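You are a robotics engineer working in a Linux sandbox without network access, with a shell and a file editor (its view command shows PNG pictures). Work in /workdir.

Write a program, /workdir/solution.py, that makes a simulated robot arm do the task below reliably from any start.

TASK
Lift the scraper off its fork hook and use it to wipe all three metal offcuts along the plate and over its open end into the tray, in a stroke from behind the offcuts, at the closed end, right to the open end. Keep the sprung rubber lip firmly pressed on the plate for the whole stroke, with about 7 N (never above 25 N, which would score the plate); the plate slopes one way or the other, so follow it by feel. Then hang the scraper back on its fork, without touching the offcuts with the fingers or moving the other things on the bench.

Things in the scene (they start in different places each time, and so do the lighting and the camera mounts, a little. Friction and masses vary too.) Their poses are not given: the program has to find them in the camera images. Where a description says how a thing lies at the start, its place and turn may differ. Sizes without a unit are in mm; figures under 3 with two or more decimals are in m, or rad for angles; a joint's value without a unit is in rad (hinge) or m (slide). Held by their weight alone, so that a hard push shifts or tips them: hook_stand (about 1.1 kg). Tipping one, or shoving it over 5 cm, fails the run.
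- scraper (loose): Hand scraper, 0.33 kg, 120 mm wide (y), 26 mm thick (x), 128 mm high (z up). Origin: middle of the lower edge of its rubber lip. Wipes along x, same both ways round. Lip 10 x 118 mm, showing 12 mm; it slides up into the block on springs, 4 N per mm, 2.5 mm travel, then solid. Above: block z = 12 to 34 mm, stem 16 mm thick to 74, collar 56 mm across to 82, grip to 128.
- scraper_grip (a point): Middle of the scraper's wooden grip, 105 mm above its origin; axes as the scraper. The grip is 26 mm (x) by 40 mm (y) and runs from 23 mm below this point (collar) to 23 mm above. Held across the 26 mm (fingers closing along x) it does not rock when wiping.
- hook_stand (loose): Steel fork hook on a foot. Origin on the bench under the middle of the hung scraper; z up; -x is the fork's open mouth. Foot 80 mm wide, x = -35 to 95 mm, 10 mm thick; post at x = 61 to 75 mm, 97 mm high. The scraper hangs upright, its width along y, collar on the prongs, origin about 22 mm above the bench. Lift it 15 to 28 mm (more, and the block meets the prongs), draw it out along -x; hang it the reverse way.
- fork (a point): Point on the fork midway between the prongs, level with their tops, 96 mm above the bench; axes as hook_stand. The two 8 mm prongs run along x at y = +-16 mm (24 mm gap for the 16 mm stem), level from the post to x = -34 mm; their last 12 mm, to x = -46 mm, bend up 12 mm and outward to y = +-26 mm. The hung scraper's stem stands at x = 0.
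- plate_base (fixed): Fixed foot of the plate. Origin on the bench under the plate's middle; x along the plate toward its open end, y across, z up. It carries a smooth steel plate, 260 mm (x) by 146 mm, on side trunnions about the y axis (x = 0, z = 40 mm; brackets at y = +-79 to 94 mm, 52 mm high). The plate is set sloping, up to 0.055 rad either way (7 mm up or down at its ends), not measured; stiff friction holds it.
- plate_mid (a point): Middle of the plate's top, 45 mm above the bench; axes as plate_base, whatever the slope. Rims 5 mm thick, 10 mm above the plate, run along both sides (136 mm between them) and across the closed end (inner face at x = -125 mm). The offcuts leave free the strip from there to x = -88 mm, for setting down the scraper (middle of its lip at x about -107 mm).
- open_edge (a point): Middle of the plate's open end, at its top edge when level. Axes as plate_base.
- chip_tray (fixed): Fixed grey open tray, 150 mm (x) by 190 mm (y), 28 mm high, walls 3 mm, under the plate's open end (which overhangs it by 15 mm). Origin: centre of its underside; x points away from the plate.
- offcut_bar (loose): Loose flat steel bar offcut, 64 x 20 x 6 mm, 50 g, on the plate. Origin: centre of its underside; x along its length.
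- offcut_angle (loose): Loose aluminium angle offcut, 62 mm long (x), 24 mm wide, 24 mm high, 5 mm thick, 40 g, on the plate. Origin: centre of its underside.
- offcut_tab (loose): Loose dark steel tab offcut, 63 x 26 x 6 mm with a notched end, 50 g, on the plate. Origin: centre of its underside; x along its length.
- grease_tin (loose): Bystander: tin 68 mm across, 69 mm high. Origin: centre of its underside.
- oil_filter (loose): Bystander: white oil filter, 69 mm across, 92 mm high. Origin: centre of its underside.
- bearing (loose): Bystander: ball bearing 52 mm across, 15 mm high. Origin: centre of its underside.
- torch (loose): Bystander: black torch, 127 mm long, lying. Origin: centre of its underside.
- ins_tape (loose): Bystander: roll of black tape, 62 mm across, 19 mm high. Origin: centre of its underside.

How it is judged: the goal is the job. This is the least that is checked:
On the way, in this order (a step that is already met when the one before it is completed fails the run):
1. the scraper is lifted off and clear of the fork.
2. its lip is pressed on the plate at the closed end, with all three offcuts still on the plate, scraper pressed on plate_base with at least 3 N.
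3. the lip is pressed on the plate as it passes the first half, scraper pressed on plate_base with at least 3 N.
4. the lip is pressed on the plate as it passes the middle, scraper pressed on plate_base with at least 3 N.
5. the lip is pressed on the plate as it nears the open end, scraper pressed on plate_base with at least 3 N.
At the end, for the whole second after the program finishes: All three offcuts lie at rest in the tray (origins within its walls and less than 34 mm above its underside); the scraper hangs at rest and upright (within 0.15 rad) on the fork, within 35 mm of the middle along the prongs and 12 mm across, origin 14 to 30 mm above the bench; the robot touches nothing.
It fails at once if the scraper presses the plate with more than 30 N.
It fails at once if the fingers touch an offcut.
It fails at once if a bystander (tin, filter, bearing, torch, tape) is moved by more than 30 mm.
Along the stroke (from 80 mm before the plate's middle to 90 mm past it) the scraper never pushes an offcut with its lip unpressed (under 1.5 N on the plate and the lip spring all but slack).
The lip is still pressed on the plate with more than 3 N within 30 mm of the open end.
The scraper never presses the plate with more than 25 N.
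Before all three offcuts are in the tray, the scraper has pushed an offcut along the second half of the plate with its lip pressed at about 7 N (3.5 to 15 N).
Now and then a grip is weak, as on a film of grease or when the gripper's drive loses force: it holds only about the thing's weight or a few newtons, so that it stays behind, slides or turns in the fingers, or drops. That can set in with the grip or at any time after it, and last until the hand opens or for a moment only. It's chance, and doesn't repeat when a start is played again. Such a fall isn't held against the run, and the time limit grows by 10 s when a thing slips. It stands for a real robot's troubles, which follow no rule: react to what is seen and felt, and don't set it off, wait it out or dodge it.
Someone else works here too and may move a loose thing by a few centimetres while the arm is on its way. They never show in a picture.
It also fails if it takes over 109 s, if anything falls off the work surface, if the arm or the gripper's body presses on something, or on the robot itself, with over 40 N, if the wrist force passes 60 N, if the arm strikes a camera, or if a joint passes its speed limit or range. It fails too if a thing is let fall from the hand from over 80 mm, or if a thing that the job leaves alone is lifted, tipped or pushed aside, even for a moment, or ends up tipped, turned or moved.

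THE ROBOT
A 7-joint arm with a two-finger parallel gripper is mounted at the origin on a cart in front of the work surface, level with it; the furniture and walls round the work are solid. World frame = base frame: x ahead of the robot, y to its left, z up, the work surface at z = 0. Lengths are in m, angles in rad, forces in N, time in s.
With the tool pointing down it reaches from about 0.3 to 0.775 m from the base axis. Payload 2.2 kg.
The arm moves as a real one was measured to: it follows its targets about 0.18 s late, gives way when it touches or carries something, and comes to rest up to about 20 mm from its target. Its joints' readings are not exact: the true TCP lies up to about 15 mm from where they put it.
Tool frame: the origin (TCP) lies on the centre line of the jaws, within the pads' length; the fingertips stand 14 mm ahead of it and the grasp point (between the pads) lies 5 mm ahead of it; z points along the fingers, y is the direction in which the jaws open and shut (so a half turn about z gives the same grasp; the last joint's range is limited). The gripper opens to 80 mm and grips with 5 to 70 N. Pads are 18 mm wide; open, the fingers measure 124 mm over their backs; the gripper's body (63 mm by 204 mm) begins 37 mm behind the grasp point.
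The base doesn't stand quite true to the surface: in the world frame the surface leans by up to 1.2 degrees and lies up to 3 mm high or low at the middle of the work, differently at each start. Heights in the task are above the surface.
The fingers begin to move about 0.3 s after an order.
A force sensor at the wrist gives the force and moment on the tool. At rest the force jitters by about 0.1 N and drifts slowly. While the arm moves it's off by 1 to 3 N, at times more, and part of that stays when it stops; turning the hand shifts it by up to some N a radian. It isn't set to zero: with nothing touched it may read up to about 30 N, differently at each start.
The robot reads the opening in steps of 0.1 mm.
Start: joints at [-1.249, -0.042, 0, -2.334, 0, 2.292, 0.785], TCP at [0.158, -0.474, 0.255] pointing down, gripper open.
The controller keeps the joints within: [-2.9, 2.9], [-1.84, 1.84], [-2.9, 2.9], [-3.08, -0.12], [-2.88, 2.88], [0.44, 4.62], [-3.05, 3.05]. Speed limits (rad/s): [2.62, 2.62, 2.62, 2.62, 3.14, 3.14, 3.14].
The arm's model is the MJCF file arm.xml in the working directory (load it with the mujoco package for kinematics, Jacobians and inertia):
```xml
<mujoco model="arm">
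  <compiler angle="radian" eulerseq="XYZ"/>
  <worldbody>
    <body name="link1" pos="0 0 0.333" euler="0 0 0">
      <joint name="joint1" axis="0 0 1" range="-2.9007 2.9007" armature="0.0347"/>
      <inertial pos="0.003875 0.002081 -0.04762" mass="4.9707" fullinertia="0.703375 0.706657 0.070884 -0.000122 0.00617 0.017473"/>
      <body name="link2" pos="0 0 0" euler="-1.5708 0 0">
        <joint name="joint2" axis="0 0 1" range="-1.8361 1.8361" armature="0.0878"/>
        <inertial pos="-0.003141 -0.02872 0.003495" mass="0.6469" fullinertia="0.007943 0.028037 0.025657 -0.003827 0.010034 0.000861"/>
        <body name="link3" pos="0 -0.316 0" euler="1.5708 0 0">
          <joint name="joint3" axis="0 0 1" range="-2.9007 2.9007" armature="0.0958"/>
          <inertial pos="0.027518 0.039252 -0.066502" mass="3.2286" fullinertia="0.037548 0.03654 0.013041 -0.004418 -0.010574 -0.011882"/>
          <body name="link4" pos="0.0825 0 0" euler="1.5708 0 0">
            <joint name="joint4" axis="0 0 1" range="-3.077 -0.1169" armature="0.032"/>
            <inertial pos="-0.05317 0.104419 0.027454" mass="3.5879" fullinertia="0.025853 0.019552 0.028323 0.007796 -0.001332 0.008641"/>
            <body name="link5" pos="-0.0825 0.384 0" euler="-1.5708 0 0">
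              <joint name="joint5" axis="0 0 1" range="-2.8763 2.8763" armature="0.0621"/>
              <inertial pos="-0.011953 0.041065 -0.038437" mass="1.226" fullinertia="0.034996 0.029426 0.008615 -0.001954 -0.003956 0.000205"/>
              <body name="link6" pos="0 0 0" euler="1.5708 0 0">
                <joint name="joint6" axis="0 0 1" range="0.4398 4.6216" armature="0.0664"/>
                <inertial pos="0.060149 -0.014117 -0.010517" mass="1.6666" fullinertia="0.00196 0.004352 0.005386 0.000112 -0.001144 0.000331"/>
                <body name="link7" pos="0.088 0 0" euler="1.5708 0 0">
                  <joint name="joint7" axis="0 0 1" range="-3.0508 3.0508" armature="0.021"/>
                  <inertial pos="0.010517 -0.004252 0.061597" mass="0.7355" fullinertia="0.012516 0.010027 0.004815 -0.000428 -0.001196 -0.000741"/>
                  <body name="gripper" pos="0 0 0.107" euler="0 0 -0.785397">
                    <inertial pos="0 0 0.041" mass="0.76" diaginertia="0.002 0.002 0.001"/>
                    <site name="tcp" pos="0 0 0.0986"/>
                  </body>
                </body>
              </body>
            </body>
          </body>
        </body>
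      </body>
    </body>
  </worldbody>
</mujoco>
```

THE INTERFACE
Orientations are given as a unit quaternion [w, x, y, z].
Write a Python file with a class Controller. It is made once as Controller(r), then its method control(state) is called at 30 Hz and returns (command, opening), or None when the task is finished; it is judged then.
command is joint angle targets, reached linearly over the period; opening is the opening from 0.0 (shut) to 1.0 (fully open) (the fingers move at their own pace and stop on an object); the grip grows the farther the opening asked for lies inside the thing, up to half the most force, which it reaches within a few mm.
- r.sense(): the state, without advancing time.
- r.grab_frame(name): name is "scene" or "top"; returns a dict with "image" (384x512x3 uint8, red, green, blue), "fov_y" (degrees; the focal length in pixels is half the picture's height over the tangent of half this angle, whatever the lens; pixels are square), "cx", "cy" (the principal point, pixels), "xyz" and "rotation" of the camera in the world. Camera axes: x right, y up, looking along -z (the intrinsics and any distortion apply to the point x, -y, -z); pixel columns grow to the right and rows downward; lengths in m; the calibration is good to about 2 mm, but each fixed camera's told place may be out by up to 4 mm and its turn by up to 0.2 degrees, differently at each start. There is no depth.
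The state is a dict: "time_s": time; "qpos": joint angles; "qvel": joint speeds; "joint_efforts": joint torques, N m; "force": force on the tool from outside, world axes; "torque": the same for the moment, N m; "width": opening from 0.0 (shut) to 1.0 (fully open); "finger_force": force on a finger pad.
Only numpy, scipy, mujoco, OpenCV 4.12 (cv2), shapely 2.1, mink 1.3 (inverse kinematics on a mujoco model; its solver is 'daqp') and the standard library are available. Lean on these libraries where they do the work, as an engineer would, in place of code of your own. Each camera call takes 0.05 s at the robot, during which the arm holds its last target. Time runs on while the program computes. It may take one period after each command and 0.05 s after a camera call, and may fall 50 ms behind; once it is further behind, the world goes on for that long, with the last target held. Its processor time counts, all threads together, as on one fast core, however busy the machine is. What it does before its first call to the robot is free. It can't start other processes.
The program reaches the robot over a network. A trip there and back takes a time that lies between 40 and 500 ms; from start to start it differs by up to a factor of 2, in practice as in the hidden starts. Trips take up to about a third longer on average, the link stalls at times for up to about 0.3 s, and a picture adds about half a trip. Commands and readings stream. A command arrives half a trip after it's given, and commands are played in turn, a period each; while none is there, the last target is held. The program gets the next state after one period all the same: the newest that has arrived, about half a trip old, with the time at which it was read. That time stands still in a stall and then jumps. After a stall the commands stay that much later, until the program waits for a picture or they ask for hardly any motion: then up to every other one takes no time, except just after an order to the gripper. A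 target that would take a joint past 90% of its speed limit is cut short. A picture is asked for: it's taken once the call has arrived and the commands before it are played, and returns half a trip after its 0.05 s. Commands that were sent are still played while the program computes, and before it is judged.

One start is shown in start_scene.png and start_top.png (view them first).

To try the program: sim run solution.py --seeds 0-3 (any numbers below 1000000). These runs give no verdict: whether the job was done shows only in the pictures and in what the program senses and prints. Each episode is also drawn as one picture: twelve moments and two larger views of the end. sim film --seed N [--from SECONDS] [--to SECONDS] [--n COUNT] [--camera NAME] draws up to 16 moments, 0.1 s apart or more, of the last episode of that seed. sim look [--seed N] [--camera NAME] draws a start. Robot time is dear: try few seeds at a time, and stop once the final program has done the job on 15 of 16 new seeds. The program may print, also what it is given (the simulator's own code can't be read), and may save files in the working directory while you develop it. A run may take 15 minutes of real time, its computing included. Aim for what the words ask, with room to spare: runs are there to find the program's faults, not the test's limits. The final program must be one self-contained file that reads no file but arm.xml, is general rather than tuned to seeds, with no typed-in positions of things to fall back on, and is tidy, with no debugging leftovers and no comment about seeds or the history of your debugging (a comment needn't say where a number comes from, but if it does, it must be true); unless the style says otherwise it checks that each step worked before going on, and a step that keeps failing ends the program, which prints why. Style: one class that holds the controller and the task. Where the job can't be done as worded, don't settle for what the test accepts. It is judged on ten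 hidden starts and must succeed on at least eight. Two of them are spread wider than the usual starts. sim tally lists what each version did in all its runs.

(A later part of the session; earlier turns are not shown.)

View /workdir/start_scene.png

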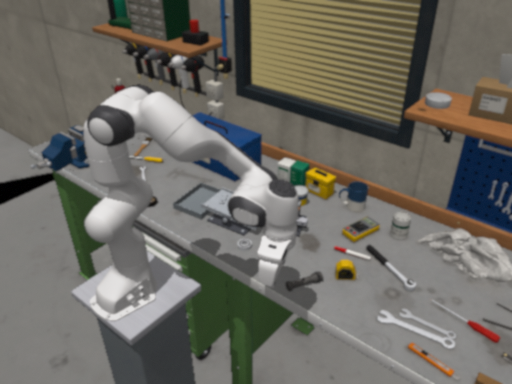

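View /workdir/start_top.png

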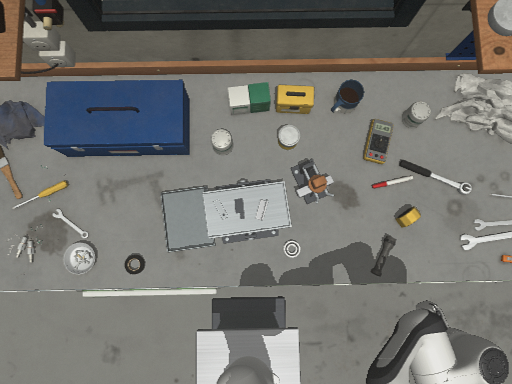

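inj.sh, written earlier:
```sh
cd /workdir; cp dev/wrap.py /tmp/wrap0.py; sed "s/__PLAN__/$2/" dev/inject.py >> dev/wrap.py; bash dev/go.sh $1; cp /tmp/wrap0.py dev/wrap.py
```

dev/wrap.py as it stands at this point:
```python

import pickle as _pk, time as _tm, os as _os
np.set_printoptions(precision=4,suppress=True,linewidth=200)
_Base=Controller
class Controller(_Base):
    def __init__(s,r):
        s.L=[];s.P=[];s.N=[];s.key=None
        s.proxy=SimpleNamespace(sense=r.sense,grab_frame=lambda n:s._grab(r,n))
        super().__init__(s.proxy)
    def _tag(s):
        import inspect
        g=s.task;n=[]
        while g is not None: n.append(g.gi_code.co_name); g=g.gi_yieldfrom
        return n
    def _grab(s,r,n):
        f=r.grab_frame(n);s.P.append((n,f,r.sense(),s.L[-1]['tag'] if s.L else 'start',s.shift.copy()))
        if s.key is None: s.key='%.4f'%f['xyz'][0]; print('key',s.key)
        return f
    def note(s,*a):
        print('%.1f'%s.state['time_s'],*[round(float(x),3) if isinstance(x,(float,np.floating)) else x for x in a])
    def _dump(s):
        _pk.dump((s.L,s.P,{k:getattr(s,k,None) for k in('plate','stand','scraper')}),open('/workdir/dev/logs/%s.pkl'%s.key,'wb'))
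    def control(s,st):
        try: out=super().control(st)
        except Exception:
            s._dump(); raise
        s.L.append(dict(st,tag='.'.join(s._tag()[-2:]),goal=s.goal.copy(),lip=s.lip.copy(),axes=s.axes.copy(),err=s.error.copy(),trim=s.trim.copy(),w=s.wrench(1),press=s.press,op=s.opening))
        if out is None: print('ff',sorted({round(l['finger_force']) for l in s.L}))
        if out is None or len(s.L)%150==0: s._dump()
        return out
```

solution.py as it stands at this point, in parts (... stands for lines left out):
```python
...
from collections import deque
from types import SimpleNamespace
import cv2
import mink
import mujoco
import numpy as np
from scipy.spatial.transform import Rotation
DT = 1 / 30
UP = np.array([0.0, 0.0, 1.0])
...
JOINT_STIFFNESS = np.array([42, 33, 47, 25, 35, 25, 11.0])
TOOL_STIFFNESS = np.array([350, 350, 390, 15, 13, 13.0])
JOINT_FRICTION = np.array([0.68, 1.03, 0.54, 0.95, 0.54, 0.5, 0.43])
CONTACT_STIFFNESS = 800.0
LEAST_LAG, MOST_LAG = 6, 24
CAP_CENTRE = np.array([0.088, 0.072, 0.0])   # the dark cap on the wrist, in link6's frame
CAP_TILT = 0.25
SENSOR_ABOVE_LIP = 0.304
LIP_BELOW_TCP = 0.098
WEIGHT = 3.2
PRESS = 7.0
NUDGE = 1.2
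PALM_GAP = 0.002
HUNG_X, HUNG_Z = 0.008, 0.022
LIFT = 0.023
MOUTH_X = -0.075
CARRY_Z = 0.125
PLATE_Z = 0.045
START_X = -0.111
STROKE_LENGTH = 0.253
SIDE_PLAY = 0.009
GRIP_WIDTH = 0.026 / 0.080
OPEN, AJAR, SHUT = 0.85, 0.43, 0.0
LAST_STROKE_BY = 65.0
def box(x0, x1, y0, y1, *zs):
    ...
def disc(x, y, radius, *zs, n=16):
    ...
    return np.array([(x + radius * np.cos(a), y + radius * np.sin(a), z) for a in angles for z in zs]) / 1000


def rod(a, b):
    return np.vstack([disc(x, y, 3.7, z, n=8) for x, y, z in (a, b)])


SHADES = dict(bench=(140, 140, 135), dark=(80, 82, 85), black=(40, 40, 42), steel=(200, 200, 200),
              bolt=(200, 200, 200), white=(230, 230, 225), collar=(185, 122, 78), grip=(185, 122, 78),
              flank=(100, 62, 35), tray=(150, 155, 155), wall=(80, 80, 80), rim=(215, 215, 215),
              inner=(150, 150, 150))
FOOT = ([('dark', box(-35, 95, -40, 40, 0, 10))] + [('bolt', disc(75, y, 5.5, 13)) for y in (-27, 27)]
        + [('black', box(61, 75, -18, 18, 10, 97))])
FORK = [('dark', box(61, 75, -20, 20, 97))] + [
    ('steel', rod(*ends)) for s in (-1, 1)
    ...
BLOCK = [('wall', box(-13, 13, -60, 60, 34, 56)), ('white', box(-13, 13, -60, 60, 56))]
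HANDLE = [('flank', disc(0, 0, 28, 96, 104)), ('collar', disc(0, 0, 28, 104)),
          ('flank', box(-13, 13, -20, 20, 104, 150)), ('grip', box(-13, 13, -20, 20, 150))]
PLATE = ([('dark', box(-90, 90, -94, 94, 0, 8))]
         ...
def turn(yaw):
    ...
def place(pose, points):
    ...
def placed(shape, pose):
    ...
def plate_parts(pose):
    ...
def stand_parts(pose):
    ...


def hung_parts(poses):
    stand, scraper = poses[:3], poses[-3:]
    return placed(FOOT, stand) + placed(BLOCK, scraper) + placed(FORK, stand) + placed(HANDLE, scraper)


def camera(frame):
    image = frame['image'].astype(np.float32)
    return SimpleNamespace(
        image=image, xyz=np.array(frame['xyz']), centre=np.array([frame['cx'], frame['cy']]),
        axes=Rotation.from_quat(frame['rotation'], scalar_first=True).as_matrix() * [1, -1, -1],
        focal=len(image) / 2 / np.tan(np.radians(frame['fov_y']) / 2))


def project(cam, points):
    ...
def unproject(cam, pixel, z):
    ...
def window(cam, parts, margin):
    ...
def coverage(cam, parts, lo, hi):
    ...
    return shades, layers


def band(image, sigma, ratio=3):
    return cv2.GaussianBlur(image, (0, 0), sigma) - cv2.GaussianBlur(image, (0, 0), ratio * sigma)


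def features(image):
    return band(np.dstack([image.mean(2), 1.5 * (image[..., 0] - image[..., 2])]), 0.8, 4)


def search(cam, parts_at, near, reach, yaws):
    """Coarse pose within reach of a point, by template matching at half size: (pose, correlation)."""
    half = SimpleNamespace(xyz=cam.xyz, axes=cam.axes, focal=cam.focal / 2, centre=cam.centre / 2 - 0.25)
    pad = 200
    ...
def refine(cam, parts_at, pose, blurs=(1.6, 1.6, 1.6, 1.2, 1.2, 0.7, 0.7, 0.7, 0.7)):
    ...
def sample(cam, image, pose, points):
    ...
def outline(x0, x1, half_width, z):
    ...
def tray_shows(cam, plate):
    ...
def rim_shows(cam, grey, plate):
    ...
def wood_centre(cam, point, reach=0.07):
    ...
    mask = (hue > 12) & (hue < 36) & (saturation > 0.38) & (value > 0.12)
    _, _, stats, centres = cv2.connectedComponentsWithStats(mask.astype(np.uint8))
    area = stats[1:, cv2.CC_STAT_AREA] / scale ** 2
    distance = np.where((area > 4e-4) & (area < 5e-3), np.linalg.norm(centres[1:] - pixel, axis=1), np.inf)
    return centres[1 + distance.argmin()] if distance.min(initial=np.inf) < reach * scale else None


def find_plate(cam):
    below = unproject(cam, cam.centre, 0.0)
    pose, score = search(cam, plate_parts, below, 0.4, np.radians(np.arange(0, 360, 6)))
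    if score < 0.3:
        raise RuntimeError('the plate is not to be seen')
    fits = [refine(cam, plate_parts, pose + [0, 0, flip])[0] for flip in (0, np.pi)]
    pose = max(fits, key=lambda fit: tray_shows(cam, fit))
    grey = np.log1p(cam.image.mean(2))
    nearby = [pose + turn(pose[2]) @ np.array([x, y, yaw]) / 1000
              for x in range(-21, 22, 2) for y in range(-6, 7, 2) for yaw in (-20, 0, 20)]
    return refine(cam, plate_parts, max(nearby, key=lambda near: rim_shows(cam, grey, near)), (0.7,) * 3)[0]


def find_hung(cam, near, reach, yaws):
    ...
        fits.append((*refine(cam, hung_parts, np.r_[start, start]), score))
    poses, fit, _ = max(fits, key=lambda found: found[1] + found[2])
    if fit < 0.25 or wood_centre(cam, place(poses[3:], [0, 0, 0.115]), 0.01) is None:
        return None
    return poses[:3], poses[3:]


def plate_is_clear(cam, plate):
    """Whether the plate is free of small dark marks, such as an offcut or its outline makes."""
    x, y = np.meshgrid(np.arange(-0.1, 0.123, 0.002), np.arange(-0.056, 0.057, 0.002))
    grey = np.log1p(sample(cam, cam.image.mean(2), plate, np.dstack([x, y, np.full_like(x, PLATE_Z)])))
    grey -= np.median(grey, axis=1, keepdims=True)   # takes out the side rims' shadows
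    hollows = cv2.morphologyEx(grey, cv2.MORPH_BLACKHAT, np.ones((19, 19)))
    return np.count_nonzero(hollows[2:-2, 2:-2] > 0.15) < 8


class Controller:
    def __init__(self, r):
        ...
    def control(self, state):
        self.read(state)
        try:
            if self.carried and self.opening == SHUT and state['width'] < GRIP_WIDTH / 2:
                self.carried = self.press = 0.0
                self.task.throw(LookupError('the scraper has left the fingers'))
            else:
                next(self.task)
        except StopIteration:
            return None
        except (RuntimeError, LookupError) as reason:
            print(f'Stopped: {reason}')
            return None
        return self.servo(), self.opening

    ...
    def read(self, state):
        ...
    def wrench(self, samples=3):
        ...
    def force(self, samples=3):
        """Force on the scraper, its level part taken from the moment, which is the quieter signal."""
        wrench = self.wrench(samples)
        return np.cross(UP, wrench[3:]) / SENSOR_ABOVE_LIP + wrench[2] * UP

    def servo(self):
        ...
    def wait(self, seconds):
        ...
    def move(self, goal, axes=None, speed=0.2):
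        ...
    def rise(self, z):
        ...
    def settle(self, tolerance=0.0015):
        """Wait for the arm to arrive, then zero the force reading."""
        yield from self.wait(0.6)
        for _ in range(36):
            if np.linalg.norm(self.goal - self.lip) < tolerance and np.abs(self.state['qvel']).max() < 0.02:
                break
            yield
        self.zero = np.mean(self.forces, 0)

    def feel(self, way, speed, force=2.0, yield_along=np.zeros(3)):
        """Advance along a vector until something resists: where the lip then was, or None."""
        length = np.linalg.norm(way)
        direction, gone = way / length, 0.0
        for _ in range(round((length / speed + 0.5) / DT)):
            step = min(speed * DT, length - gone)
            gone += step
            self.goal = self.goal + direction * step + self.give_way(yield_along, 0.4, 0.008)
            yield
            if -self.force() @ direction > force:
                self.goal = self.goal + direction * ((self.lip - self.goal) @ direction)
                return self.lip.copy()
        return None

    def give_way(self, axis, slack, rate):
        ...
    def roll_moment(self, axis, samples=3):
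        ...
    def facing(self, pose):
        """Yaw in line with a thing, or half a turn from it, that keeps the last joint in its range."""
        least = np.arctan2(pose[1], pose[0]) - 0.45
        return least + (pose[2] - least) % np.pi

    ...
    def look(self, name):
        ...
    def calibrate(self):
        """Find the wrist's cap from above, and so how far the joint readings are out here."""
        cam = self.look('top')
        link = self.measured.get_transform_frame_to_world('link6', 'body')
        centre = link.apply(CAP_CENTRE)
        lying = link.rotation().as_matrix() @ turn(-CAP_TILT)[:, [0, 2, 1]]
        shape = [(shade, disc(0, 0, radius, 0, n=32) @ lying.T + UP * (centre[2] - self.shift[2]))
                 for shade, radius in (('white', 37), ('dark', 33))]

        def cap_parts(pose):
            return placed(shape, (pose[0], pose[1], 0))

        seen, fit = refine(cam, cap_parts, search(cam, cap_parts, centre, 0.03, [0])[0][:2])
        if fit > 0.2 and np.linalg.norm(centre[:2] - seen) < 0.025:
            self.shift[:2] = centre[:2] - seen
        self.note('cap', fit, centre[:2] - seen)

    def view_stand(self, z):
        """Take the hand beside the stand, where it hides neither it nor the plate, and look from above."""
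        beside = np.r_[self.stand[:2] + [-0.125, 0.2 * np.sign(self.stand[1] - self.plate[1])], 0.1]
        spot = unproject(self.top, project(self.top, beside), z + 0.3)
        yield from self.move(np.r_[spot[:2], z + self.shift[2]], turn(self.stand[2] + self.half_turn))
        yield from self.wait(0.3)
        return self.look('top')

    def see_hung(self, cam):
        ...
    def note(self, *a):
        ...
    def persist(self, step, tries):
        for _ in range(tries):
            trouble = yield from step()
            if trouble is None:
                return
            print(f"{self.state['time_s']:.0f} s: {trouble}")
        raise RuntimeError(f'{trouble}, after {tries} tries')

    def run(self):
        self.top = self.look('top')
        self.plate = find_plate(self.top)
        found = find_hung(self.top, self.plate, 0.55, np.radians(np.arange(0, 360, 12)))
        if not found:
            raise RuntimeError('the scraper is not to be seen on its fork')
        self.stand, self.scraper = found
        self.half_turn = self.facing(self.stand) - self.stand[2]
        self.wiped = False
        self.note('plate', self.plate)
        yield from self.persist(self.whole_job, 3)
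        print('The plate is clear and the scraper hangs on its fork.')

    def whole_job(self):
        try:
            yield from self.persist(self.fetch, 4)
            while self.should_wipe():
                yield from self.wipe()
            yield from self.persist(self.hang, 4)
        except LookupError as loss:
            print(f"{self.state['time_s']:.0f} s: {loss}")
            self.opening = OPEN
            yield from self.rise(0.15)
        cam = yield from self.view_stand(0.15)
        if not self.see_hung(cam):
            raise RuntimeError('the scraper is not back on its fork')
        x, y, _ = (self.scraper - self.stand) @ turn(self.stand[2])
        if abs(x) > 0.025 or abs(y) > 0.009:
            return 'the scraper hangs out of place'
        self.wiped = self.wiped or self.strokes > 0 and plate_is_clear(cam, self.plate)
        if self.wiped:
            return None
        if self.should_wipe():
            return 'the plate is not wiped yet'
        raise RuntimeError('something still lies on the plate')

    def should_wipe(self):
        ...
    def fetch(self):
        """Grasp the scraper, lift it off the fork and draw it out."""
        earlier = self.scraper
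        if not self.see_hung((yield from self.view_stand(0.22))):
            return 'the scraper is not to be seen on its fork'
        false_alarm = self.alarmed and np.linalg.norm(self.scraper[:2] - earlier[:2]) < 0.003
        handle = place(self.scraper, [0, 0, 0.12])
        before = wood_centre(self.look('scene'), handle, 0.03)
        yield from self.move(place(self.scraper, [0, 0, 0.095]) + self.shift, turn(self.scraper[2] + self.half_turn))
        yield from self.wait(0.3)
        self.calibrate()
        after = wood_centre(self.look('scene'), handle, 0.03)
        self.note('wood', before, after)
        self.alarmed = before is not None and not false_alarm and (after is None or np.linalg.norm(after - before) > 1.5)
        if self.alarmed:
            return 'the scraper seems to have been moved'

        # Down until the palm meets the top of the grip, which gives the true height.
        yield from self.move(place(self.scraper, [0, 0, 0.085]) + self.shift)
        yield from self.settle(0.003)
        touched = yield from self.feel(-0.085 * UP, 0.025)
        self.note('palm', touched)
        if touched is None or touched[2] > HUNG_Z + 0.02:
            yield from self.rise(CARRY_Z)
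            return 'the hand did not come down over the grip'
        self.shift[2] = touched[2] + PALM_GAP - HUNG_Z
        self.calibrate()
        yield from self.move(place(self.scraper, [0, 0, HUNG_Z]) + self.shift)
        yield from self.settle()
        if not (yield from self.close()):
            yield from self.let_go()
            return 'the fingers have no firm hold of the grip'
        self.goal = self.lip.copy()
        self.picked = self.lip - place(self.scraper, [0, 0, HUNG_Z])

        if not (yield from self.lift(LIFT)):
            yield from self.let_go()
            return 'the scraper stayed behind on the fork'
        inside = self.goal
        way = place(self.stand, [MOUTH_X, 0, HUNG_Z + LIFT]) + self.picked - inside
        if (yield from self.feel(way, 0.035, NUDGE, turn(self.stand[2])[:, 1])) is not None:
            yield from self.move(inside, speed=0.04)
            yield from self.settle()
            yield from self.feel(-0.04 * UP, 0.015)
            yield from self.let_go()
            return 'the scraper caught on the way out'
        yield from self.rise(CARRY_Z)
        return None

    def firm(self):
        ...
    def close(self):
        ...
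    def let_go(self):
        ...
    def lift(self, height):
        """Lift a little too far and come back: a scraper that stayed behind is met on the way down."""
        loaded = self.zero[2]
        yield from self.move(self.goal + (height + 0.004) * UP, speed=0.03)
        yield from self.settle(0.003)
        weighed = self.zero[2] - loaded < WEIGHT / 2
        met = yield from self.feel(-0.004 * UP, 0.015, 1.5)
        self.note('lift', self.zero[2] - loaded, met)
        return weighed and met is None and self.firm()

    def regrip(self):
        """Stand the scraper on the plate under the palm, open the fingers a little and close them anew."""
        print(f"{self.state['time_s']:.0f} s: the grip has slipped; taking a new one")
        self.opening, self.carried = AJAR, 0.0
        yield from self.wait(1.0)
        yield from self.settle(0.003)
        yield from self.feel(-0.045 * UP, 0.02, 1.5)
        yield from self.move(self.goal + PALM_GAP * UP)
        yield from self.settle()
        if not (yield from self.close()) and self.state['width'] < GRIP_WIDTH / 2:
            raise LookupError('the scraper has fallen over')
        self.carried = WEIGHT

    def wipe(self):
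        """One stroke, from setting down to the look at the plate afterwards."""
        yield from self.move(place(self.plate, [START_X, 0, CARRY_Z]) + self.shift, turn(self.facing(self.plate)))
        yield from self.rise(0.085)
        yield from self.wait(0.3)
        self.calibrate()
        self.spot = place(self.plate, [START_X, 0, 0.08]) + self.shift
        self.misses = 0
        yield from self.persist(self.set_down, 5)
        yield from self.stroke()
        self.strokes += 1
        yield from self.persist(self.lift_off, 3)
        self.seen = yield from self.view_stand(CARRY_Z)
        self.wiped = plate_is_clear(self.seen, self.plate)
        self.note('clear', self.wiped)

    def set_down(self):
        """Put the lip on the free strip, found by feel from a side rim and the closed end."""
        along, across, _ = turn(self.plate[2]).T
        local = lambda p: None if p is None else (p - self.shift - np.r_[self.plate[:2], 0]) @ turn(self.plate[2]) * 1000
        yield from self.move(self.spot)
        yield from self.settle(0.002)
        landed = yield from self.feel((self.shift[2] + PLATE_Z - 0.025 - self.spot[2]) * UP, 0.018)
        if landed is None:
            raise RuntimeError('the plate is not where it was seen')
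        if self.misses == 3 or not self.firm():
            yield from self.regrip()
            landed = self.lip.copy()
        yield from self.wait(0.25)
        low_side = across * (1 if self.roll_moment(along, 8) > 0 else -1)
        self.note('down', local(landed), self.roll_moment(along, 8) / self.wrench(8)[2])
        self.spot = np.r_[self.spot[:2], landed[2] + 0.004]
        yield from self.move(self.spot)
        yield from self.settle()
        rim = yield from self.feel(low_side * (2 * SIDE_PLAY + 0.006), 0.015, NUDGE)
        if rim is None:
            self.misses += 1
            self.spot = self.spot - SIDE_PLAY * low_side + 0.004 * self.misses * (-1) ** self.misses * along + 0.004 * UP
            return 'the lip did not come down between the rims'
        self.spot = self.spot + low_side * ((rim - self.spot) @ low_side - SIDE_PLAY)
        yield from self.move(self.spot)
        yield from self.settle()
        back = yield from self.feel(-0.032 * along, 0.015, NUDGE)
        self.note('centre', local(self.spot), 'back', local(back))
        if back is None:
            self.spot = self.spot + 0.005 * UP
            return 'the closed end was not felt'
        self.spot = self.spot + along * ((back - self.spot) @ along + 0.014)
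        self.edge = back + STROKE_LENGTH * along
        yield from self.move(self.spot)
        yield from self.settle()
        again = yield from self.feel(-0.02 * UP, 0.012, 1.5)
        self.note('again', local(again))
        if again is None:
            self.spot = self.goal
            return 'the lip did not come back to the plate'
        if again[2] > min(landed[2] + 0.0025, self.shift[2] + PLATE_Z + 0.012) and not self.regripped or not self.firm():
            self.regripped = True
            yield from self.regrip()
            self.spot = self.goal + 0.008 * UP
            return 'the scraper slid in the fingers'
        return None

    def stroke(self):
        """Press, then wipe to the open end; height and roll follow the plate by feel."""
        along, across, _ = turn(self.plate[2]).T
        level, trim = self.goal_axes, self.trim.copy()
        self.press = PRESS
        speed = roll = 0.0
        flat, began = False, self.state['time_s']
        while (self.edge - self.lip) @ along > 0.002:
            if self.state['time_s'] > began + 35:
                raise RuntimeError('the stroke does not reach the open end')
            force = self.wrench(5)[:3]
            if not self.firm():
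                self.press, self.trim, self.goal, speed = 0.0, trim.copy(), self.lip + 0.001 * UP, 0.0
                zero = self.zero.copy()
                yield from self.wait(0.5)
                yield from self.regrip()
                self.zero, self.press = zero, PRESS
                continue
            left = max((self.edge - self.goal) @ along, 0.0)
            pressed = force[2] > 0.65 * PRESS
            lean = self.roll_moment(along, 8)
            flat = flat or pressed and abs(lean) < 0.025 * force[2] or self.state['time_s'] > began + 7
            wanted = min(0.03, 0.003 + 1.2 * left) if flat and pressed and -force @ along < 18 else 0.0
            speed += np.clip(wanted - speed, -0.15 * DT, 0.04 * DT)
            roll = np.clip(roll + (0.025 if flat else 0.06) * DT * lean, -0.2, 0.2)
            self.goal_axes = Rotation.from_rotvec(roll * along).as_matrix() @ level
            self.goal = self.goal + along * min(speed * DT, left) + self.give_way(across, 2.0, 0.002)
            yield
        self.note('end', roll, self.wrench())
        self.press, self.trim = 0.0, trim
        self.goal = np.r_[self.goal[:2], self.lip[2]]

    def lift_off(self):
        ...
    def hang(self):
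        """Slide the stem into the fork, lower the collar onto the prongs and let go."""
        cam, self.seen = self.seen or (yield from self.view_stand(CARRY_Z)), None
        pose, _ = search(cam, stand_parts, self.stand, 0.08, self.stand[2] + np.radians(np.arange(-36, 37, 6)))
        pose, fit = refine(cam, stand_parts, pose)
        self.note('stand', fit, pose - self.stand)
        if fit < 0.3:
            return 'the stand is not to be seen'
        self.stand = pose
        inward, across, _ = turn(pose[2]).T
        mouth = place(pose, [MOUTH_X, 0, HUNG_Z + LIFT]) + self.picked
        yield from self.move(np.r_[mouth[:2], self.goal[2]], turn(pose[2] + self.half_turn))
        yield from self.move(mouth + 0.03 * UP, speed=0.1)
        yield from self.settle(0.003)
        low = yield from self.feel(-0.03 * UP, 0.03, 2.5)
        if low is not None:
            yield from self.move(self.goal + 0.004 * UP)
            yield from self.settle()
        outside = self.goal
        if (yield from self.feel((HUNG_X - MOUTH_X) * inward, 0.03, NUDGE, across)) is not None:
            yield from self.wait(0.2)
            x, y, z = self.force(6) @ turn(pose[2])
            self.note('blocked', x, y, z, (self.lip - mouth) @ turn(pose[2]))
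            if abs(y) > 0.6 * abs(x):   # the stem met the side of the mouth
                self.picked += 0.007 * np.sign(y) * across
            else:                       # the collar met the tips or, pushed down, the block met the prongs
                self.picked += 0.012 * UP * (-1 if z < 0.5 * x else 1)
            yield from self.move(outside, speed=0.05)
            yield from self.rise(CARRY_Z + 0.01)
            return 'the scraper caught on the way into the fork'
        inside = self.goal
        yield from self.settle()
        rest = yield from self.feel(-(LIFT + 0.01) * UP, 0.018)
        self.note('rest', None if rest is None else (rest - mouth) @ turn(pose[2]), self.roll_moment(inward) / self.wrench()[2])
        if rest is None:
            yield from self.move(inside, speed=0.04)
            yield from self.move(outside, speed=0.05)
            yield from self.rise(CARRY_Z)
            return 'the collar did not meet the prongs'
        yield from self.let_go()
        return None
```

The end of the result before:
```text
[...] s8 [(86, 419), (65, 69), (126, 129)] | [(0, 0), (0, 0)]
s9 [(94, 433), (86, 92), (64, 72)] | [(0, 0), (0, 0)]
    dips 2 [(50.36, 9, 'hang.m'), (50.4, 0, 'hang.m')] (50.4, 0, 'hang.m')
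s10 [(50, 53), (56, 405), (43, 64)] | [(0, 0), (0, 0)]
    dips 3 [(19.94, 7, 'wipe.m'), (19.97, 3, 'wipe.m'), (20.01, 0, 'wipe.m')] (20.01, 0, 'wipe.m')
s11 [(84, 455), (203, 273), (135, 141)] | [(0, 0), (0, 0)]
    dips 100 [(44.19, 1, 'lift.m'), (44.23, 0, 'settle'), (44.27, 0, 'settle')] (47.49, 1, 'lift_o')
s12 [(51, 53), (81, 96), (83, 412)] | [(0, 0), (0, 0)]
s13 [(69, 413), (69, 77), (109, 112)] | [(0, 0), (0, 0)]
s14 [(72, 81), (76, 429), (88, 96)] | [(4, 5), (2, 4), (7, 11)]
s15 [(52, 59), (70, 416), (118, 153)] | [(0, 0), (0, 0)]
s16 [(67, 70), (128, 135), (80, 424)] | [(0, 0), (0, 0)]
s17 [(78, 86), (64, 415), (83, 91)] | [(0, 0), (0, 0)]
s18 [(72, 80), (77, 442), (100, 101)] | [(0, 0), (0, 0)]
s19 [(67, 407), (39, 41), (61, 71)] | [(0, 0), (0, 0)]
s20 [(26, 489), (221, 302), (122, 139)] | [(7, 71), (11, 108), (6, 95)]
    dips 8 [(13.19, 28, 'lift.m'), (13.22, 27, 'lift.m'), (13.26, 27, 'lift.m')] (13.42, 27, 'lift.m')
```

```bash
cd /workdir; cp solution.py dev/v_notes.py; cat > solution.py <<'E'
"""Take the scraper off its fork, wipe the offcuts into the tray and hang it back.

The top camera finds the plate, the stand and the arm's own wrist by fitting simple shapes to the
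picture. Touch gives what the pictures can't: the heights, the rims and the slope. The task is
written as generators that yield once a control period. They steer the "lip": the point below the
hand where the middle of the scraper's lip is when the scraper is held.
"""
from collections import deque
from types import SimpleNamespace

import cv2
import mink
import mujoco
import numpy as np
from scipy.spatial.transform import Rotation

DT = 1 / 30
UP = np.array([0.0, 0.0, 1.0])

# The arm. Its spring law and joint friction are estimates from logged torques.
JOINT_STIFFNESS = np.array([42, 33, 47, 25, 35, 25, 11.0])
TOOL_STIFFNESS = np.array([350, 350, 390, 15, 13, 13.0])
JOINT_FRICTION = np.array([0.68, 1.03, 0.54, 0.95, 0.54, 0.5, 0.43])
CONTACT_STIFFNESS = 800.0                     # N/m, pressing down
LEAST_LAG, MOST_LAG = 6, 24                   # periods from a command to its reading
CAP_CENTRE = np.array([0.088, 0.072, 0.0])    # the dark cap on the wrist, in link6's frame
CAP_TILT = 0.25
LIP_BELOW_TCP = 0.098
SENSOR_ABOVE_LIP = 0.304

# The gripper; openings are shares of its 80 mm.
OPEN, AJAR, SHUT = 0.85, 0.43, 0.0
GRIP_WIDTH = 26 / 80
FIRM_FORCE = 31.0       # a sound grip reads 35 N
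PALM_GAP = 0.002        # between the palm and the top of the grip

# The job. Heights are the lip's; x is in the frame of the stand or of the plate.
WEIGHT = 3.2
PRESS = 7.0
NUDGE = 1.2             # sideways force that counts as a touch
HUNG_X, HUNG_Z = 0.008, 0.022
MOUTH_X = -0.075
LIFT = 0.023
CARRY_Z = 0.145
PLATE_Z = 0.045
START_X = -0.111
SIDE_PLAY = 0.009       # between either end of the centred lip and its rim
STROKE_LENGTH = 0.253   # from touching the closed end until the lip overhangs the open one
STROKE_SPEED = 0.03
LAST_STROKE_BY = 60.0   # s; later there is no time for another stroke


# ---- Shapes: lists of convex parts (shade, corners), lowest first, with sizes given in mm.

def box(x0, x1, y0, y1, *zs):
    return np.array([(x, y, z) for x in (x0, x1) for y in (y0, y1) for z in zs]) / 1000


def disc(x, y, radius, *zs, n=16):
    angles = np.arange(n) * 2 * np.pi / n
    return np.array([(x + radius * np.cos(a), y + radius * np.sin(a), z) for a in angles for z in zs]) / 1000


def rod(a, b):
    return np.vstack([disc(x, y, 3.7, z, n=8) for x, y, z in (a, b)])


E
python - <<'E'
s=open('dev/v_notes.py').read()
mid=s[s.index("SHADES = dict"):s.index("def plate_is_clear")]
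mid=mid.replace("def camera(frame):","# ---- Pictures\n\ndef camera(frame):")
mid=mid.replace('def features(image):\n','def features(image):\n    """Brightness and warmth of colour, without their slow changes."""\n')
mid=mid.replace('def find_plate(cam):\n','def find_plate(cam):\n    """The plate\'s pose, its x toward the tray."""\n')
open('solution.py','a').write(mid)
E
cat >> solution.py <<'E'
def plate_is_clear(cam, plate):
    """Whether the plate shows neither a bright offcut's thin outline nor a dark one's patch."""
    x, y = np.meshgrid(np.arange(-0.1, 0.123, 0.002), np.arange(-0.056, 0.057, 0.002))
    grey = np.log1p(sample(cam, cam.image.mean(2), plate, np.dstack([x, y, np.full_like(x, PLATE_Z)])))
    grey = np.pad(grey, 20, mode='edge')

    def dark_cells(narrower_than):
        kernel = cv2.getStructuringElement(cv2.MORPH_ELLIPSE, (narrower_than, narrower_than))
        return np.count_nonzero(cv2.morphologyEx(grey, cv2.MORPH_BLACKHAT, kernel)[22:-22, 22:-22] > 0.15)

    return dark_cells(7) < 22 and dark_cells(19) < 220


def beyond(value, slack):
    return value - np.clip(value, -slack, slack)


def facing(pose):
    """Yaw in line with a thing, or half a turn from it, that keeps the last joint in its range."""
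    least = np.arctan2(pose[1], pose[0]) - 0.45
    return least + (pose[2] - least) % np.pi


class Controller:
    """A RuntimeError ends the job; a LookupError says that the scraper has left the hand."""

    def __init__(self, r):
        self.robot = r
        self.model = mujoco.MjModel.from_xml_path('arm.xml')
        self.planned, self.measured = mink.Configuration(self.model), mink.Configuration(self.model)
        self.reach_task = mink.FrameTask('tcp', 'site', position_cost=1.0, orientation_cost=0.3)
        self.elbow_task = mink.PostureTask(self.model, cost=[0, 0, 0.01, 0, 0, 0, 0])
        self.elbow_task.set_target(np.zeros(7))
        self.limits = [mink.ConfigurationLimit(self.model, min_distance_from_limits=0.05)]
        self.wrenches = deque(maxlen=8)
        self.read(r.sense())
        self.planned.update(self.state['qpos'])

        self.goal, self.goal_axes = self.lip.copy(), self.axes.copy()
        self.history = deque([(self.goal, self.goal_axes)] * MOST_LAG, maxlen=MOST_LAG)
        self.opening = OPEN
        self.carried = self.press = self.load = 0.0
        self.trim = np.zeros(6)         # added to the goal to take out the arm's lasting error
        self.sliding = np.zeros(7)      # which way each joint last went, -1 to 1
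        self.zero = np.zeros(6)         # the force sensor's reading with nothing touched
        self.shift = np.zeros(3)        # a place by the joint readings less that place by the camera

        self.top = self.plate = self.stand = self.scraper = None
        self.half_turn = 0.0            # the hand's yaw less the stand's
        self.picked = np.zeros(3)       # like shift, for the held scraper at the fork
        self.last_view = None           # a picture of the empty stand that is still fresh
        self.spot = self.edge = None    # where the stroke begins and ends
        self.strokes = self.misses = 0
        self.wiped = self.slipped = self.regripped = self.alarmed = False
        self.task = self.run()

    def control(self, state):
        self.read(state)
        self.slipped |= bool(self.carried) and not self.firm()
        try:
            if self.carried and state['width'] < GRIP_WIDTH / 2:
                self.carried = self.press = 0.0
                self.task.throw(LookupError('the scraper has left the fingers'))
            else:
                next(self.task)
        except StopIteration:
            return None
        except (RuntimeError, LookupError) as reason:
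            self.say(f'stopped: {reason}')
            return None
        return self.servo(), self.opening

    def say(self, news):
        print(f"{self.state['time_s']:.0f} s: {news}")

    # ---- Senses

    def read(self, state):
        self.state = state
        self.measured.update(state['qpos'])
        tcp = self.measured.get_transform_frame_to_world('tcp', 'site')
        x, y, z = tcp.rotation().as_matrix().T
        self.axes = np.column_stack([-y, -x, -z])
        self.lip = tcp.translation() + LIP_BELOW_TCP * z
        self.wrenches.append(np.r_[state['force'], state['torque']])

    def wrench(self, samples):
        return np.mean(list(self.wrenches)[-samples:], 0) - self.zero

    def force(self, samples=3):
        """Force on the scraper, its level part taken from the moment, which is the quieter signal."""
        wrench = self.wrench(samples)
        return np.cross(UP, wrench[3:]) / SENSOR_ABOVE_LIP + wrench[2] * UP

    def lean(self, axis):
        """Moment about a level axis through the middle of the lip: tells which end bears."""
        wrench = self.wrench(8)
        return (wrench[3:] + np.cross(SENSOR_ABOVE_LIP * UP, wrench[:3])) @ axis

    def firm(self):
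        return abs(self.state['width'] - GRIP_WIDTH) < 0.025 and self.state['finger_force'] > FIRM_FORCE

    def look(self, name):
        cam = camera(self.robot.grab_frame(name))
        self.read(self.robot.sense())
        self.history.extend([(self.goal, self.goal_axes)] * MOST_LAG)
        return cam

    def calibrate(self):
        """Find the wrist's cap from above, and so how far the joint readings are out here."""
        cam = self.look('top')
        link = self.measured.get_transform_frame_to_world('link6', 'body')
        centre = link.apply(CAP_CENTRE)
        lying = link.rotation().as_matrix() @ turn(-CAP_TILT)[:, [0, 2, 1]]
        shape = [(shade, disc(0, 0, radius, 0, n=32) @ lying.T + UP * (centre[2] - self.shift[2]))
                 for shade, radius in (('white', 37), ('dark', 33))]

        def cap_parts(pose):
            return placed(shape, (pose[0], pose[1], 0))

        seen, fit = refine(cam, cap_parts, search(cam, cap_parts, centre, 0.03, [0])[0][:2])
        if fit > 0.15 and np.linalg.norm(centre[:2] - seen) < 0.02:
            self.shift[:2] = centre[:2] - seen

    def see_hung(self, cam):
        found = find_hung(cam, self.stand, 0.08, self.stand[2] + np.radians(np.arange(-36, 37, 12)))
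        if found:
            self.stand, self.scraper = found
        return bool(found)

    # ---- Servo

    def servo(self):
        """Joint targets that bring the soft, lagging arm to the goal, or press down if asked."""
        self.history.append((self.goal, self.goal_axes))
        points, axes = map(np.array, zip(*list(self.history)[:-LEAST_LAG]))
        errors = np.c_[points - self.lip, Rotation.from_matrix(axes @ self.axes.T).as_rotvec()]
        if self.press:
            errors[:, 2] = 0
            excess = np.clip(self.force()[2] - self.press, -5, 12)
            self.goal = self.goal + UP * 1.5 * DT * excess / CONTACT_STIFFNESS
        # The lag varies, so the error is taken from the nearest of the recent goals.
        error = errors[np.linalg.norm(errors * [1, 1, 1, 0.2, 0.2, 0.2], axis=1).argmin()]
        slack, most = np.repeat([3e-4, 1e-3], 3), np.repeat([0.006, 0.02], 3)
        self.trim = np.clip(self.trim + 1.1 * DT * np.clip(beyond(error, slack), -most, most), -5 * most, 5 * most)

        x, y, z = (Rotation.from_rotvec(self.trim[3:]).as_matrix() @ self.goal_axes).T
        self.reach_task.set_target(mink.SE3.from_rotation_and_translation(
            mink.SO3.from_matrix(np.column_stack([-y, -x, -z])), self.goal + self.trim[:3] + LIP_BELOW_TCP * z))
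        before = self.planned.q
        for _ in range(2):
            step = mink.solve_ik(self.planned, [self.reach_task, self.elbow_task], 1.0, 'daqp', 1e-6,
                                 limits=self.limits)
            self.planned.integrate_inplace(np.clip(step, -0.03, 0.03), 1.0)

        # Lead the targets by what the joints' friction and the load will stretch the arm's springs.
        self.sliding = np.clip(self.sliding + (self.planned.q - before) / 3e-4, -1, 1)
        self.load += np.clip(self.carried - self.press - self.load, -0.3, 0.3)
        jacobian = np.zeros((6, 7))
        mujoco.mj_jacSite(self.model, self.planned.data, jacobian[:3], jacobian[3:], self.model.site('tcp').id)
        stiffness = np.diag(JOINT_STIFFNESS) + jacobian.T * TOOL_STIFFNESS @ jacobian
        return self.planned.q + np.linalg.solve(stiffness, JOINT_FRICTION * self.sliding + jacobian[2] * self.load)

    # ---- Motions

    def wait(self, seconds):
        for _ in range(round(seconds / DT)):
            yield

    def wait_until(self, done, least, most):
        yield from self.wait(least)
        for _ in range(round((most - least) / DT)):
            if done():
                break
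            yield

    def move(self, goal, axes=None, speed=0.2):
        start, start_axes = self.goal, self.goal_axes
        twist = Rotation.from_matrix((start_axes if axes is None else axes) @ start_axes.T).as_rotvec()
        seconds = 0.3 + max(np.linalg.norm(goal - start) / speed, np.linalg.norm(twist))
        for u in np.linspace(0, 1, round(seconds / DT) + 1)[1:]:
            u = u * u * (3 - 2 * u)
            self.goal = start + u * (goal - start)
            self.goal_axes = Rotation.from_rotvec(u * twist).as_matrix() @ start_axes
            yield

    def to_height(self, z):
        yield from self.move(np.r_[self.goal[:2], z + self.shift[2]], speed=0.11)

    def settle(self, tolerance=0.0015):
        """Wait for the arm to arrive, then zero the force reading."""
        yield from self.wait_until(lambda: np.linalg.norm(self.goal - self.lip) < tolerance
                                   and np.abs(self.state['qvel']).max() < 0.02, 0.6, 1.8)
        self.zero = np.mean(self.wrenches, 0)

    def feel(self, way, speed, force=2.0, give=np.zeros(3)):
        """Advance along a vector until something resists: where the lip then was, or None.

        On the way the lip yields to forces along the axis "give".
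        """
        left = np.linalg.norm(way)
        direction = way / left
        for _ in range(round((left / speed + 0.5) / DT)):
            step = min(speed * DT, left)
            left -= step
            self.goal = self.goal + direction * step + give * 0.008 * DT * beyond(self.force(5) @ give, 0.4)
            yield
            if -self.force() @ direction > force:
                self.goal = self.goal + direction * ((self.lip - self.goal) @ direction)
                return self.lip.copy()
        return None

    def view_stand(self, z):
        """Take the hand beside the stand, where it hides neither it nor the plate, and look from above."""
        beside = np.r_[self.stand[:2] + [-0.125, 0.2 * np.sign(self.stand[1] - self.plate[1])], 0.1]
        wrist = unproject(self.top, project(self.top, beside), z + SENSOR_ABOVE_LIP)
        yield from self.move(np.r_[wrist[:2], z + self.shift[2]], turn(self.stand[2] + self.half_turn))
        yield from self.wait(0.3)
        return self.look('top')

    # ---- The grip

    def close(self):
        """Close the fingers; whether there is something between them."""
        self.opening = SHUT
        yield from self.wait_until(self.firm, 0.5, 1.5)
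        yield from self.wait(0.2)
        if abs(self.state['width'] - GRIP_WIDTH) > 0.05:
            return False
        self.carried, self.slipped = WEIGHT, False
        self.zero[2] -= WEIGHT
        return True

    def let_go(self):
        self.opening, self.carried = OPEN, 0.0
        yield from self.wait_until(lambda: self.state['width'] > OPEN - 0.1, 0.5, 1.5)
        yield from self.move(self.goal + 0.07 * UP, speed=0.08)

    def regrip(self):
        """With the scraper resting on the fork or the plate, loosen the fingers and take it anew."""
        self.opening, self.carried = AJAR, 0.0
        yield from self.wait(0.6)
        yield from self.settle(0.003)
        yield from self.feel(-0.045 * UP, 0.02, 1.5)
        yield from self.move(self.goal + PALM_GAP * UP)
        yield from self.settle()
        if not (yield from self.close()):
            raise LookupError('the scraper has fallen over')

    # ---- The job. A step that can be tried again returns None when it has worked, or else why not.

    def persist(self, tries, step, *arguments):
        for _ in range(tries):
            trouble = yield from step(*arguments)
            if trouble is None:
                return
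            self.say(trouble)
        raise RuntimeError(f'{trouble}, after {tries} tries')

    def run(self):
        self.top = self.look('top')
        self.plate = find_plate(self.top)
        found = find_hung(self.top, self.plate, 0.55, np.radians(np.arange(0, 360, 12)))
        if not found:
            raise RuntimeError('the scraper is not to be seen on its fork')
        self.stand, self.scraper = found
        self.half_turn = facing(self.stand) - self.stand[2]
        yield from self.persist(3, self.whole_job)
        self.say('the plate is clear and the scraper hangs on its fork')

    def should_wipe(self):
        return not self.wiped and (self.strokes == 0 or self.state['time_s'] < LAST_STROKE_BY)

    def whole_job(self):
        try:
            yield from self.persist(4, self.fetch)
            while self.should_wipe():
                yield from self.wipe()
            yield from self.persist(4, self.hang)
        except LookupError as loss:
            self.say(loss)
            self.opening, self.last_view = OPEN, None
            yield from self.wait(0.6)
            yield from self.to_height(CARRY_Z)
        cam = yield from self.view_stand(CARRY_Z)
        if not self.see_hung(cam):
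            raise RuntimeError('the scraper is not on its fork')
        x, y, _ = (self.scraper - self.stand) @ turn(self.stand[2])
        if abs(x) > 0.028 or abs(y) > 0.009:
            return 'the scraper hangs out of place'
        self.wiped = self.wiped or plate_is_clear(cam, self.plate)
        if self.wiped:
            return None
        if self.should_wipe():
            return 'the plate is not wiped yet'
        raise RuntimeError('something still lies on the plate')

    def fetch(self):
        """Grasp the scraper, lift it off the fork and draw it out."""
        trouble = yield from self.grasp()
        if trouble:
            return trouble
        yield from self.persist(3, self.lift, LIFT)
        inside = self.goal
        way = place(self.stand, [MOUTH_X, 0, HUNG_Z + LIFT]) + self.picked - inside
        if (yield from self.feel(way, 0.035, NUDGE, turn(self.stand[2])[:, 1])) is not None:
            yield from self.move(inside, speed=0.04)
            yield from self.settle()
            yield from self.feel(-0.04 * UP, 0.015)
            yield from self.let_go()
            return 'the scraper caught on the way out'
        yield from self.to_height(CARRY_Z)
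        return None

    def grasp(self):
        earlier = self.scraper
        if not self.see_hung((yield from self.view_stand(0.22))):
            return 'the scraper is not to be seen on its fork'
        false_alarm = self.alarmed and np.linalg.norm(self.scraper[:2] - earlier[:2]) < 0.003

        # The arm now hides the scraper from above, so the scene camera watches that it stays put.
        handle = place(self.scraper, [0, 0, 0.12])
        before = wood_centre(self.look('scene'), handle, 0.03)
        yield from self.move(place(self.scraper, [0, 0, 0.095]) + self.shift, turn(self.scraper[2] + self.half_turn))
        yield from self.wait(0.3)
        self.calibrate()
        after = wood_centre(self.look('scene'), handle, 0.03)
        moved = before is not None and (after is None or np.linalg.norm(after - before) > 1.5)
        self.alarmed = moved and not false_alarm
        if self.alarmed:
            return 'the scraper seems to have been moved'

        # Down until the palm meets the top of the grip, which gives the true height.
        yield from self.move(place(self.scraper, [0, 0, 0.085]) + self.shift)
        yield from self.settle(0.003)
        touched = yield from self.feel(-0.085 * UP, 0.025)
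        if touched is None or touched[2] > HUNG_Z + 0.024:
            yield from self.to_height(CARRY_Z)
            return 'the hand did not come down over the grip'
        self.shift[2] = touched[2] + PALM_GAP - HUNG_Z
        self.calibrate()
        yield from self.move(place(self.scraper, [0, 0, HUNG_Z]) + self.shift)
        yield from self.settle()
        if not (yield from self.close()):
            yield from self.let_go()
            return 'the fingers did not close on the grip'
        self.goal = self.lip.copy()
        self.picked = self.lip - place(self.scraper, [0, 0, HUNG_Z])
        return None

    def lift(self, height):
        """Lift a little too far and come back: a scraper that stayed behind is met on the way down."""
        if self.firm():
            loaded = self.zero[2]
            yield from self.move(self.goal + (height + 0.004) * UP, speed=0.03)
            yield from self.settle(0.003)
            weighed = self.zero[2] - loaded < WEIGHT / 2
            met = yield from self.feel(-0.004 * UP, 0.015, 1.5)
            if weighed and met is None and not self.slipped:
                return None
            yield from self.feel(-(height + 0.006) * UP, 0.018, 1.5)
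        yield from self.regrip()
        return 'the grip was weak; took a new one'

    def wipe(self):
        """One stroke, from setting down to the look at the plate afterwards."""
        yield from self.move(place(self.plate, [START_X, 0, CARRY_Z]) + self.shift, turn(facing(self.plate)))
        yield from self.to_height(0.105 if self.slipped else 0.085)
        yield from self.wait(0.3)
        self.calibrate()
        self.spot = np.r_[place(self.plate, [START_X, 0, 0])[:2] + self.shift[:2], self.goal[2] - 0.005]
        self.misses = 0
        yield from self.persist(5, self.set_down)
        yield from self.stroke()
        self.strokes += 1
        yield from self.persist(3, self.lift, 0.006)
        yield from self.to_height(CARRY_Z)
        self.last_view = yield from self.view_stand(CARRY_Z)
        self.wiped = plate_is_clear(self.last_view, self.plate)
        if not self.wiped:
            self.say('something still seems to lie on the plate')

    def set_down(self):
        """Put the lip on the free strip, placed by feel from a side rim and from the closed end."""
        along, across, _ = turn(self.plate[2]).T
        yield from self.move(self.spot)
        yield from self.settle(0.002)
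        landed = yield from self.feel((self.shift[2] + PLATE_Z - 0.025 - self.spot[2]) * UP, 0.018)
        if landed is None:
            raise RuntimeError('the plate is not where it was seen')
        if self.misses == 3 or not self.firm():
            self.say('the grip seems weak; taking a new one')
            yield from self.regrip()
            landed = self.lip.copy()
        yield from self.wait(0.25)

        # The end that bears is either on its rim, or low enough to meet it when moved that way.
        low_side = across * (1 if self.lean(along) > 0 else -1)
        self.spot = np.r_[self.spot[:2], landed[2] + 0.004]
        yield from self.move(self.spot)
        yield from self.settle()
        rim = yield from self.feel(low_side * (2 * SIDE_PLAY + 0.006), 0.015, NUDGE)
        if rim is None:
            self.misses += 1
            to_and_fro = 0.004 * self.misses * (-1) ** self.misses
            self.spot = self.spot - SIDE_PLAY * low_side + to_and_fro * along + 0.004 * UP
            return 'the lip did not come down between the rims'
        self.spot = self.spot + low_side * ((rim - self.spot) @ low_side - SIDE_PLAY)
        yield from self.move(self.spot)
        yield from self.settle()

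        back = yield from self.feel(-0.032 * along, 0.015, NUDGE)
        if back is None:
            self.spot = self.spot + 0.005 * UP
            return 'the closed end was not felt'
        self.spot = self.spot + along * ((back - self.spot) @ along + 0.014)
        self.edge = back + STROKE_LENGTH * along
        yield from self.move(self.spot)
        yield from self.settle()

        again = yield from self.feel(-0.02 * UP, 0.012, 1.5)
        if again is None:
            self.spot = self.goal
            return 'the lip did not come back to the plate'
        too_high = again[2] - self.shift[2] > PLATE_Z + 0.012 and not self.regripped
        if self.slipped or too_high or again[2] > landed[2] + 0.0025:
            self.regripped = True
            yield from self.regrip()
            self.spot = self.goal + 0.008 * UP
            return 'the scraper slid in the fingers; took a new grip'
        return None

    def stroke(self):
        """Press, lay the lip flat and wipe to the open end; height and roll follow the plate by feel."""
        along, across, _ = turn(self.plate[2]).T
        level, free_trim, began = self.goal_axes, self.trim.copy(), self.state['time_s']
        speed, roll, flat = 0.0, 0.0, False
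        self.press = PRESS
        while (self.edge - self.lip) @ along > 0.002:
            elapsed = self.state['time_s'] - began
            if elapsed > 35:
                raise RuntimeError('the stroke does not reach the open end')
            if self.slipped:
                self.say('the grip gave way in the stroke; taking a new one')
                self.press = self.carried = speed = 0.0
                self.trim, self.goal, zero = free_trim.copy(), self.lip.copy(), self.zero.copy()
                yield from self.wait(0.5)
                yield from self.regrip()
                self.zero, self.press = zero, PRESS
            force, lean = self.wrench(5)[:3], self.lean(along)
            pressed, jammed = force[2] > 0.65 * PRESS, -force @ along > 18
            flat = flat or (pressed and abs(lean) < 0.025 * force[2]) or elapsed > 7
            left = max((self.edge - self.goal) @ along, 0.0)
            wanted = min(STROKE_SPEED, 0.003 + 1.2 * left) if flat and pressed and not jammed else 0.0
            speed += np.clip(wanted - speed, -0.15 * DT, 0.04 * DT)
            roll = np.clip(roll + (0.025 if flat else 0.06) * DT * lean, -0.2, 0.2)
            aside = 0.002 * DT * beyond(self.force(5) @ across, 2.0)
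            self.goal_axes = Rotation.from_rotvec(roll * along).as_matrix() @ level
            self.goal = self.goal + along * min(speed * DT, left) + across * aside
            yield
        self.press, self.trim = 0.0, free_trim
        self.goal = np.r_[self.goal[:2], self.lip[2]]

    def hang(self):
        """Slide the stem into the fork, lower the collar onto the prongs and let go."""
        cam, self.last_view = self.last_view or (yield from self.view_stand(CARRY_Z)), None
        pose, _ = search(cam, stand_parts, self.stand, 0.08, self.stand[2] + np.radians(np.arange(-36, 37, 6)))
        pose, fit = refine(cam, stand_parts, pose)
        if fit < 0.3:
            return 'the stand is not to be seen'
        self.stand = pose
        inward, across, _ = turn(pose[2]).T
        mouth = place(pose, [MOUTH_X, 0, HUNG_Z + LIFT]) + self.picked
        yield from self.move(np.r_[mouth[:2], self.goal[2]], turn(pose[2] + self.half_turn))
        if self.slipped:   # the scraper may hang lower than it did
            mouth = mouth + 0.004 * UP
        yield from self.move(mouth + 0.03 * UP, speed=0.1)
        yield from self.settle(0.003)
        if (yield from self.feel(-0.03 * UP, 0.03, 2.5)) is not None:
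            yield from self.move(self.goal + 0.004 * UP)
            yield from self.settle()

        outside = self.goal
        if (yield from self.feel((HUNG_X - MOUTH_X) * inward, 0.03, NUDGE, across)) is not None:
            yield from self.wait(0.2)
            x, y, z = self.force(6) @ turn(pose[2])
            if abs(y) > 0.6 * abs(x):   # the stem met the side of the mouth
                self.picked += 0.007 * np.sign(y) * across
            else:                       # the collar met the tips or, pushed down, the block met the prongs
                self.picked += 0.012 * UP * (-1 if z < 0.5 * x else 1)
            yield from self.back_out(outside)
            return 'the scraper caught on the way into the fork'

        inside = self.goal
        yield from self.settle()
        if (yield from self.feel(-(LIFT + 0.014) * UP, 0.018)) is None:
            yield from self.move(inside, speed=0.04)
            yield from self.back_out(outside)
            return 'the collar did not meet the prongs'
        yield from self.let_go()
        return None

    def back_out(self, outside):
        yield from self.move(outside, speed=0.05)
        yield from self.to_height(CARRY_Z)
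E
sed -i 's/err=s.error.copy()/err=np.r_[s.goal-s.lip,0,0,0]/' dev/wrap.py
python - <<'E'
w=open('dev/wrap.py').read()
w=w.replace("        if out is None: print('ff',sorted({round(l['finger_force']) for l in s.L}))\n","""        if out is None:
            f=np.array([l['w'][2] for i,l in enumerate(s.L) if l['press'] and s.edge is not None and 0.004<(s.edge-l['lip'])@turn(s.plate[2])[:,0]<0.225])
            if len(f): print('press',f.min().round(1),f.mean().round(1),f.max().round(1),'hung',(s.scraper-s.stand)@turn(s.stand[2]))
""")
open('dev/wrap.py','w').write(w)
E
python -c "import ast;ast.parse(open('solution.py').read())"; awk 'length>120' solution.py
bash dev/inj.sh 7-10 "{'0.4004':[('fetch.lift',10,25.6,999),('stroke',170,25.5,999)],'0.3960':[('fetch.lift',100,25.6,5),('hang.move',5,26.3,3)],'0.4027':[('set_down',150,26.2,999)],'0.4192':[('fetch.feel',30,27,999)]}" | grep -v -e key -e drawn
```

```text
            band(np.tensordot(coverage(cam, parts_at(pose + step), lo, hi)[1][1:] - layers, colours, (0, 0)), sigma).ravel()
    inside, outside = (sample(cam, grey, plate, outline(-0.13 - d, 0.13 + d, 0.073 + d, 0.053)) for d in (-0.0025, 0.003))
seed 7: ran (81.58 s, 1.99 s of it while the program computed)
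  peaks (forces smoothed over 0.04 s; joint_speed as a share of its limit): {'wrist_N': 8.23, 'joint_speed': 0.27}
  printed:
    13.7 INJECT [25.6, 999]
    21 s: the grip was weak; took a new one
    47.0 INJECT [25.5, 999]
    48 s: the grip gave way in the stroke; taking a new one
    80 s: the plate is clear and the scraper hangs on its fork
    press 3.2 7.7 9.4 hung [ 0.0051 -0.0002 -0.0109]
seed 8: ran (68.7 s, 1.92 s of it while the program computed)
  peaks (forces smoothed over 0.04 s; joint_speed as a share of its limit): {'wrist_N': 7.08, 'joint_speed': 0.31}
  printed:
    67 s: the plate is clear and the scraper hangs on its fork
    press 6.6 7.5 8.7 hung [-0.0001 -0.0005  0.0061]
seed 9: ran (76.0 s, 1.99 s of it while the program computed)
  peaks (forces smoothed over 0.04 s; joint_speed as a share of its limit): {'wrist_N': 6.65, 'joint_speed': 0.27}
  printed:
    27.6 INJECT [26.2, 999]
    29 s: the lip did not come down between the rims
    31 s: the grip seems weak; taking a new one
    74 s: the plate is clear and the scraper hangs on its fork
    press 5.2 6.6 7.5 hung [-0.0002  0.0048  0.196 ]
seed 10: ran (84.82 s, 2.14 s of it while the program computed)
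  peaks (forces smoothed over 0.04 s; joint_speed as a share of its limit): {'wrist_N': 8.09, 'joint_speed': 0.28}
  printed:
    15.4 INJECT [27, 999]
    22 s: the scraper caught on the way out
    83 s: the plate is clear and the scraper hangs on its fork
    press 5.7 6.7 7.9 hung [ 0.0025 -0.001   0.0359]
4 run
```

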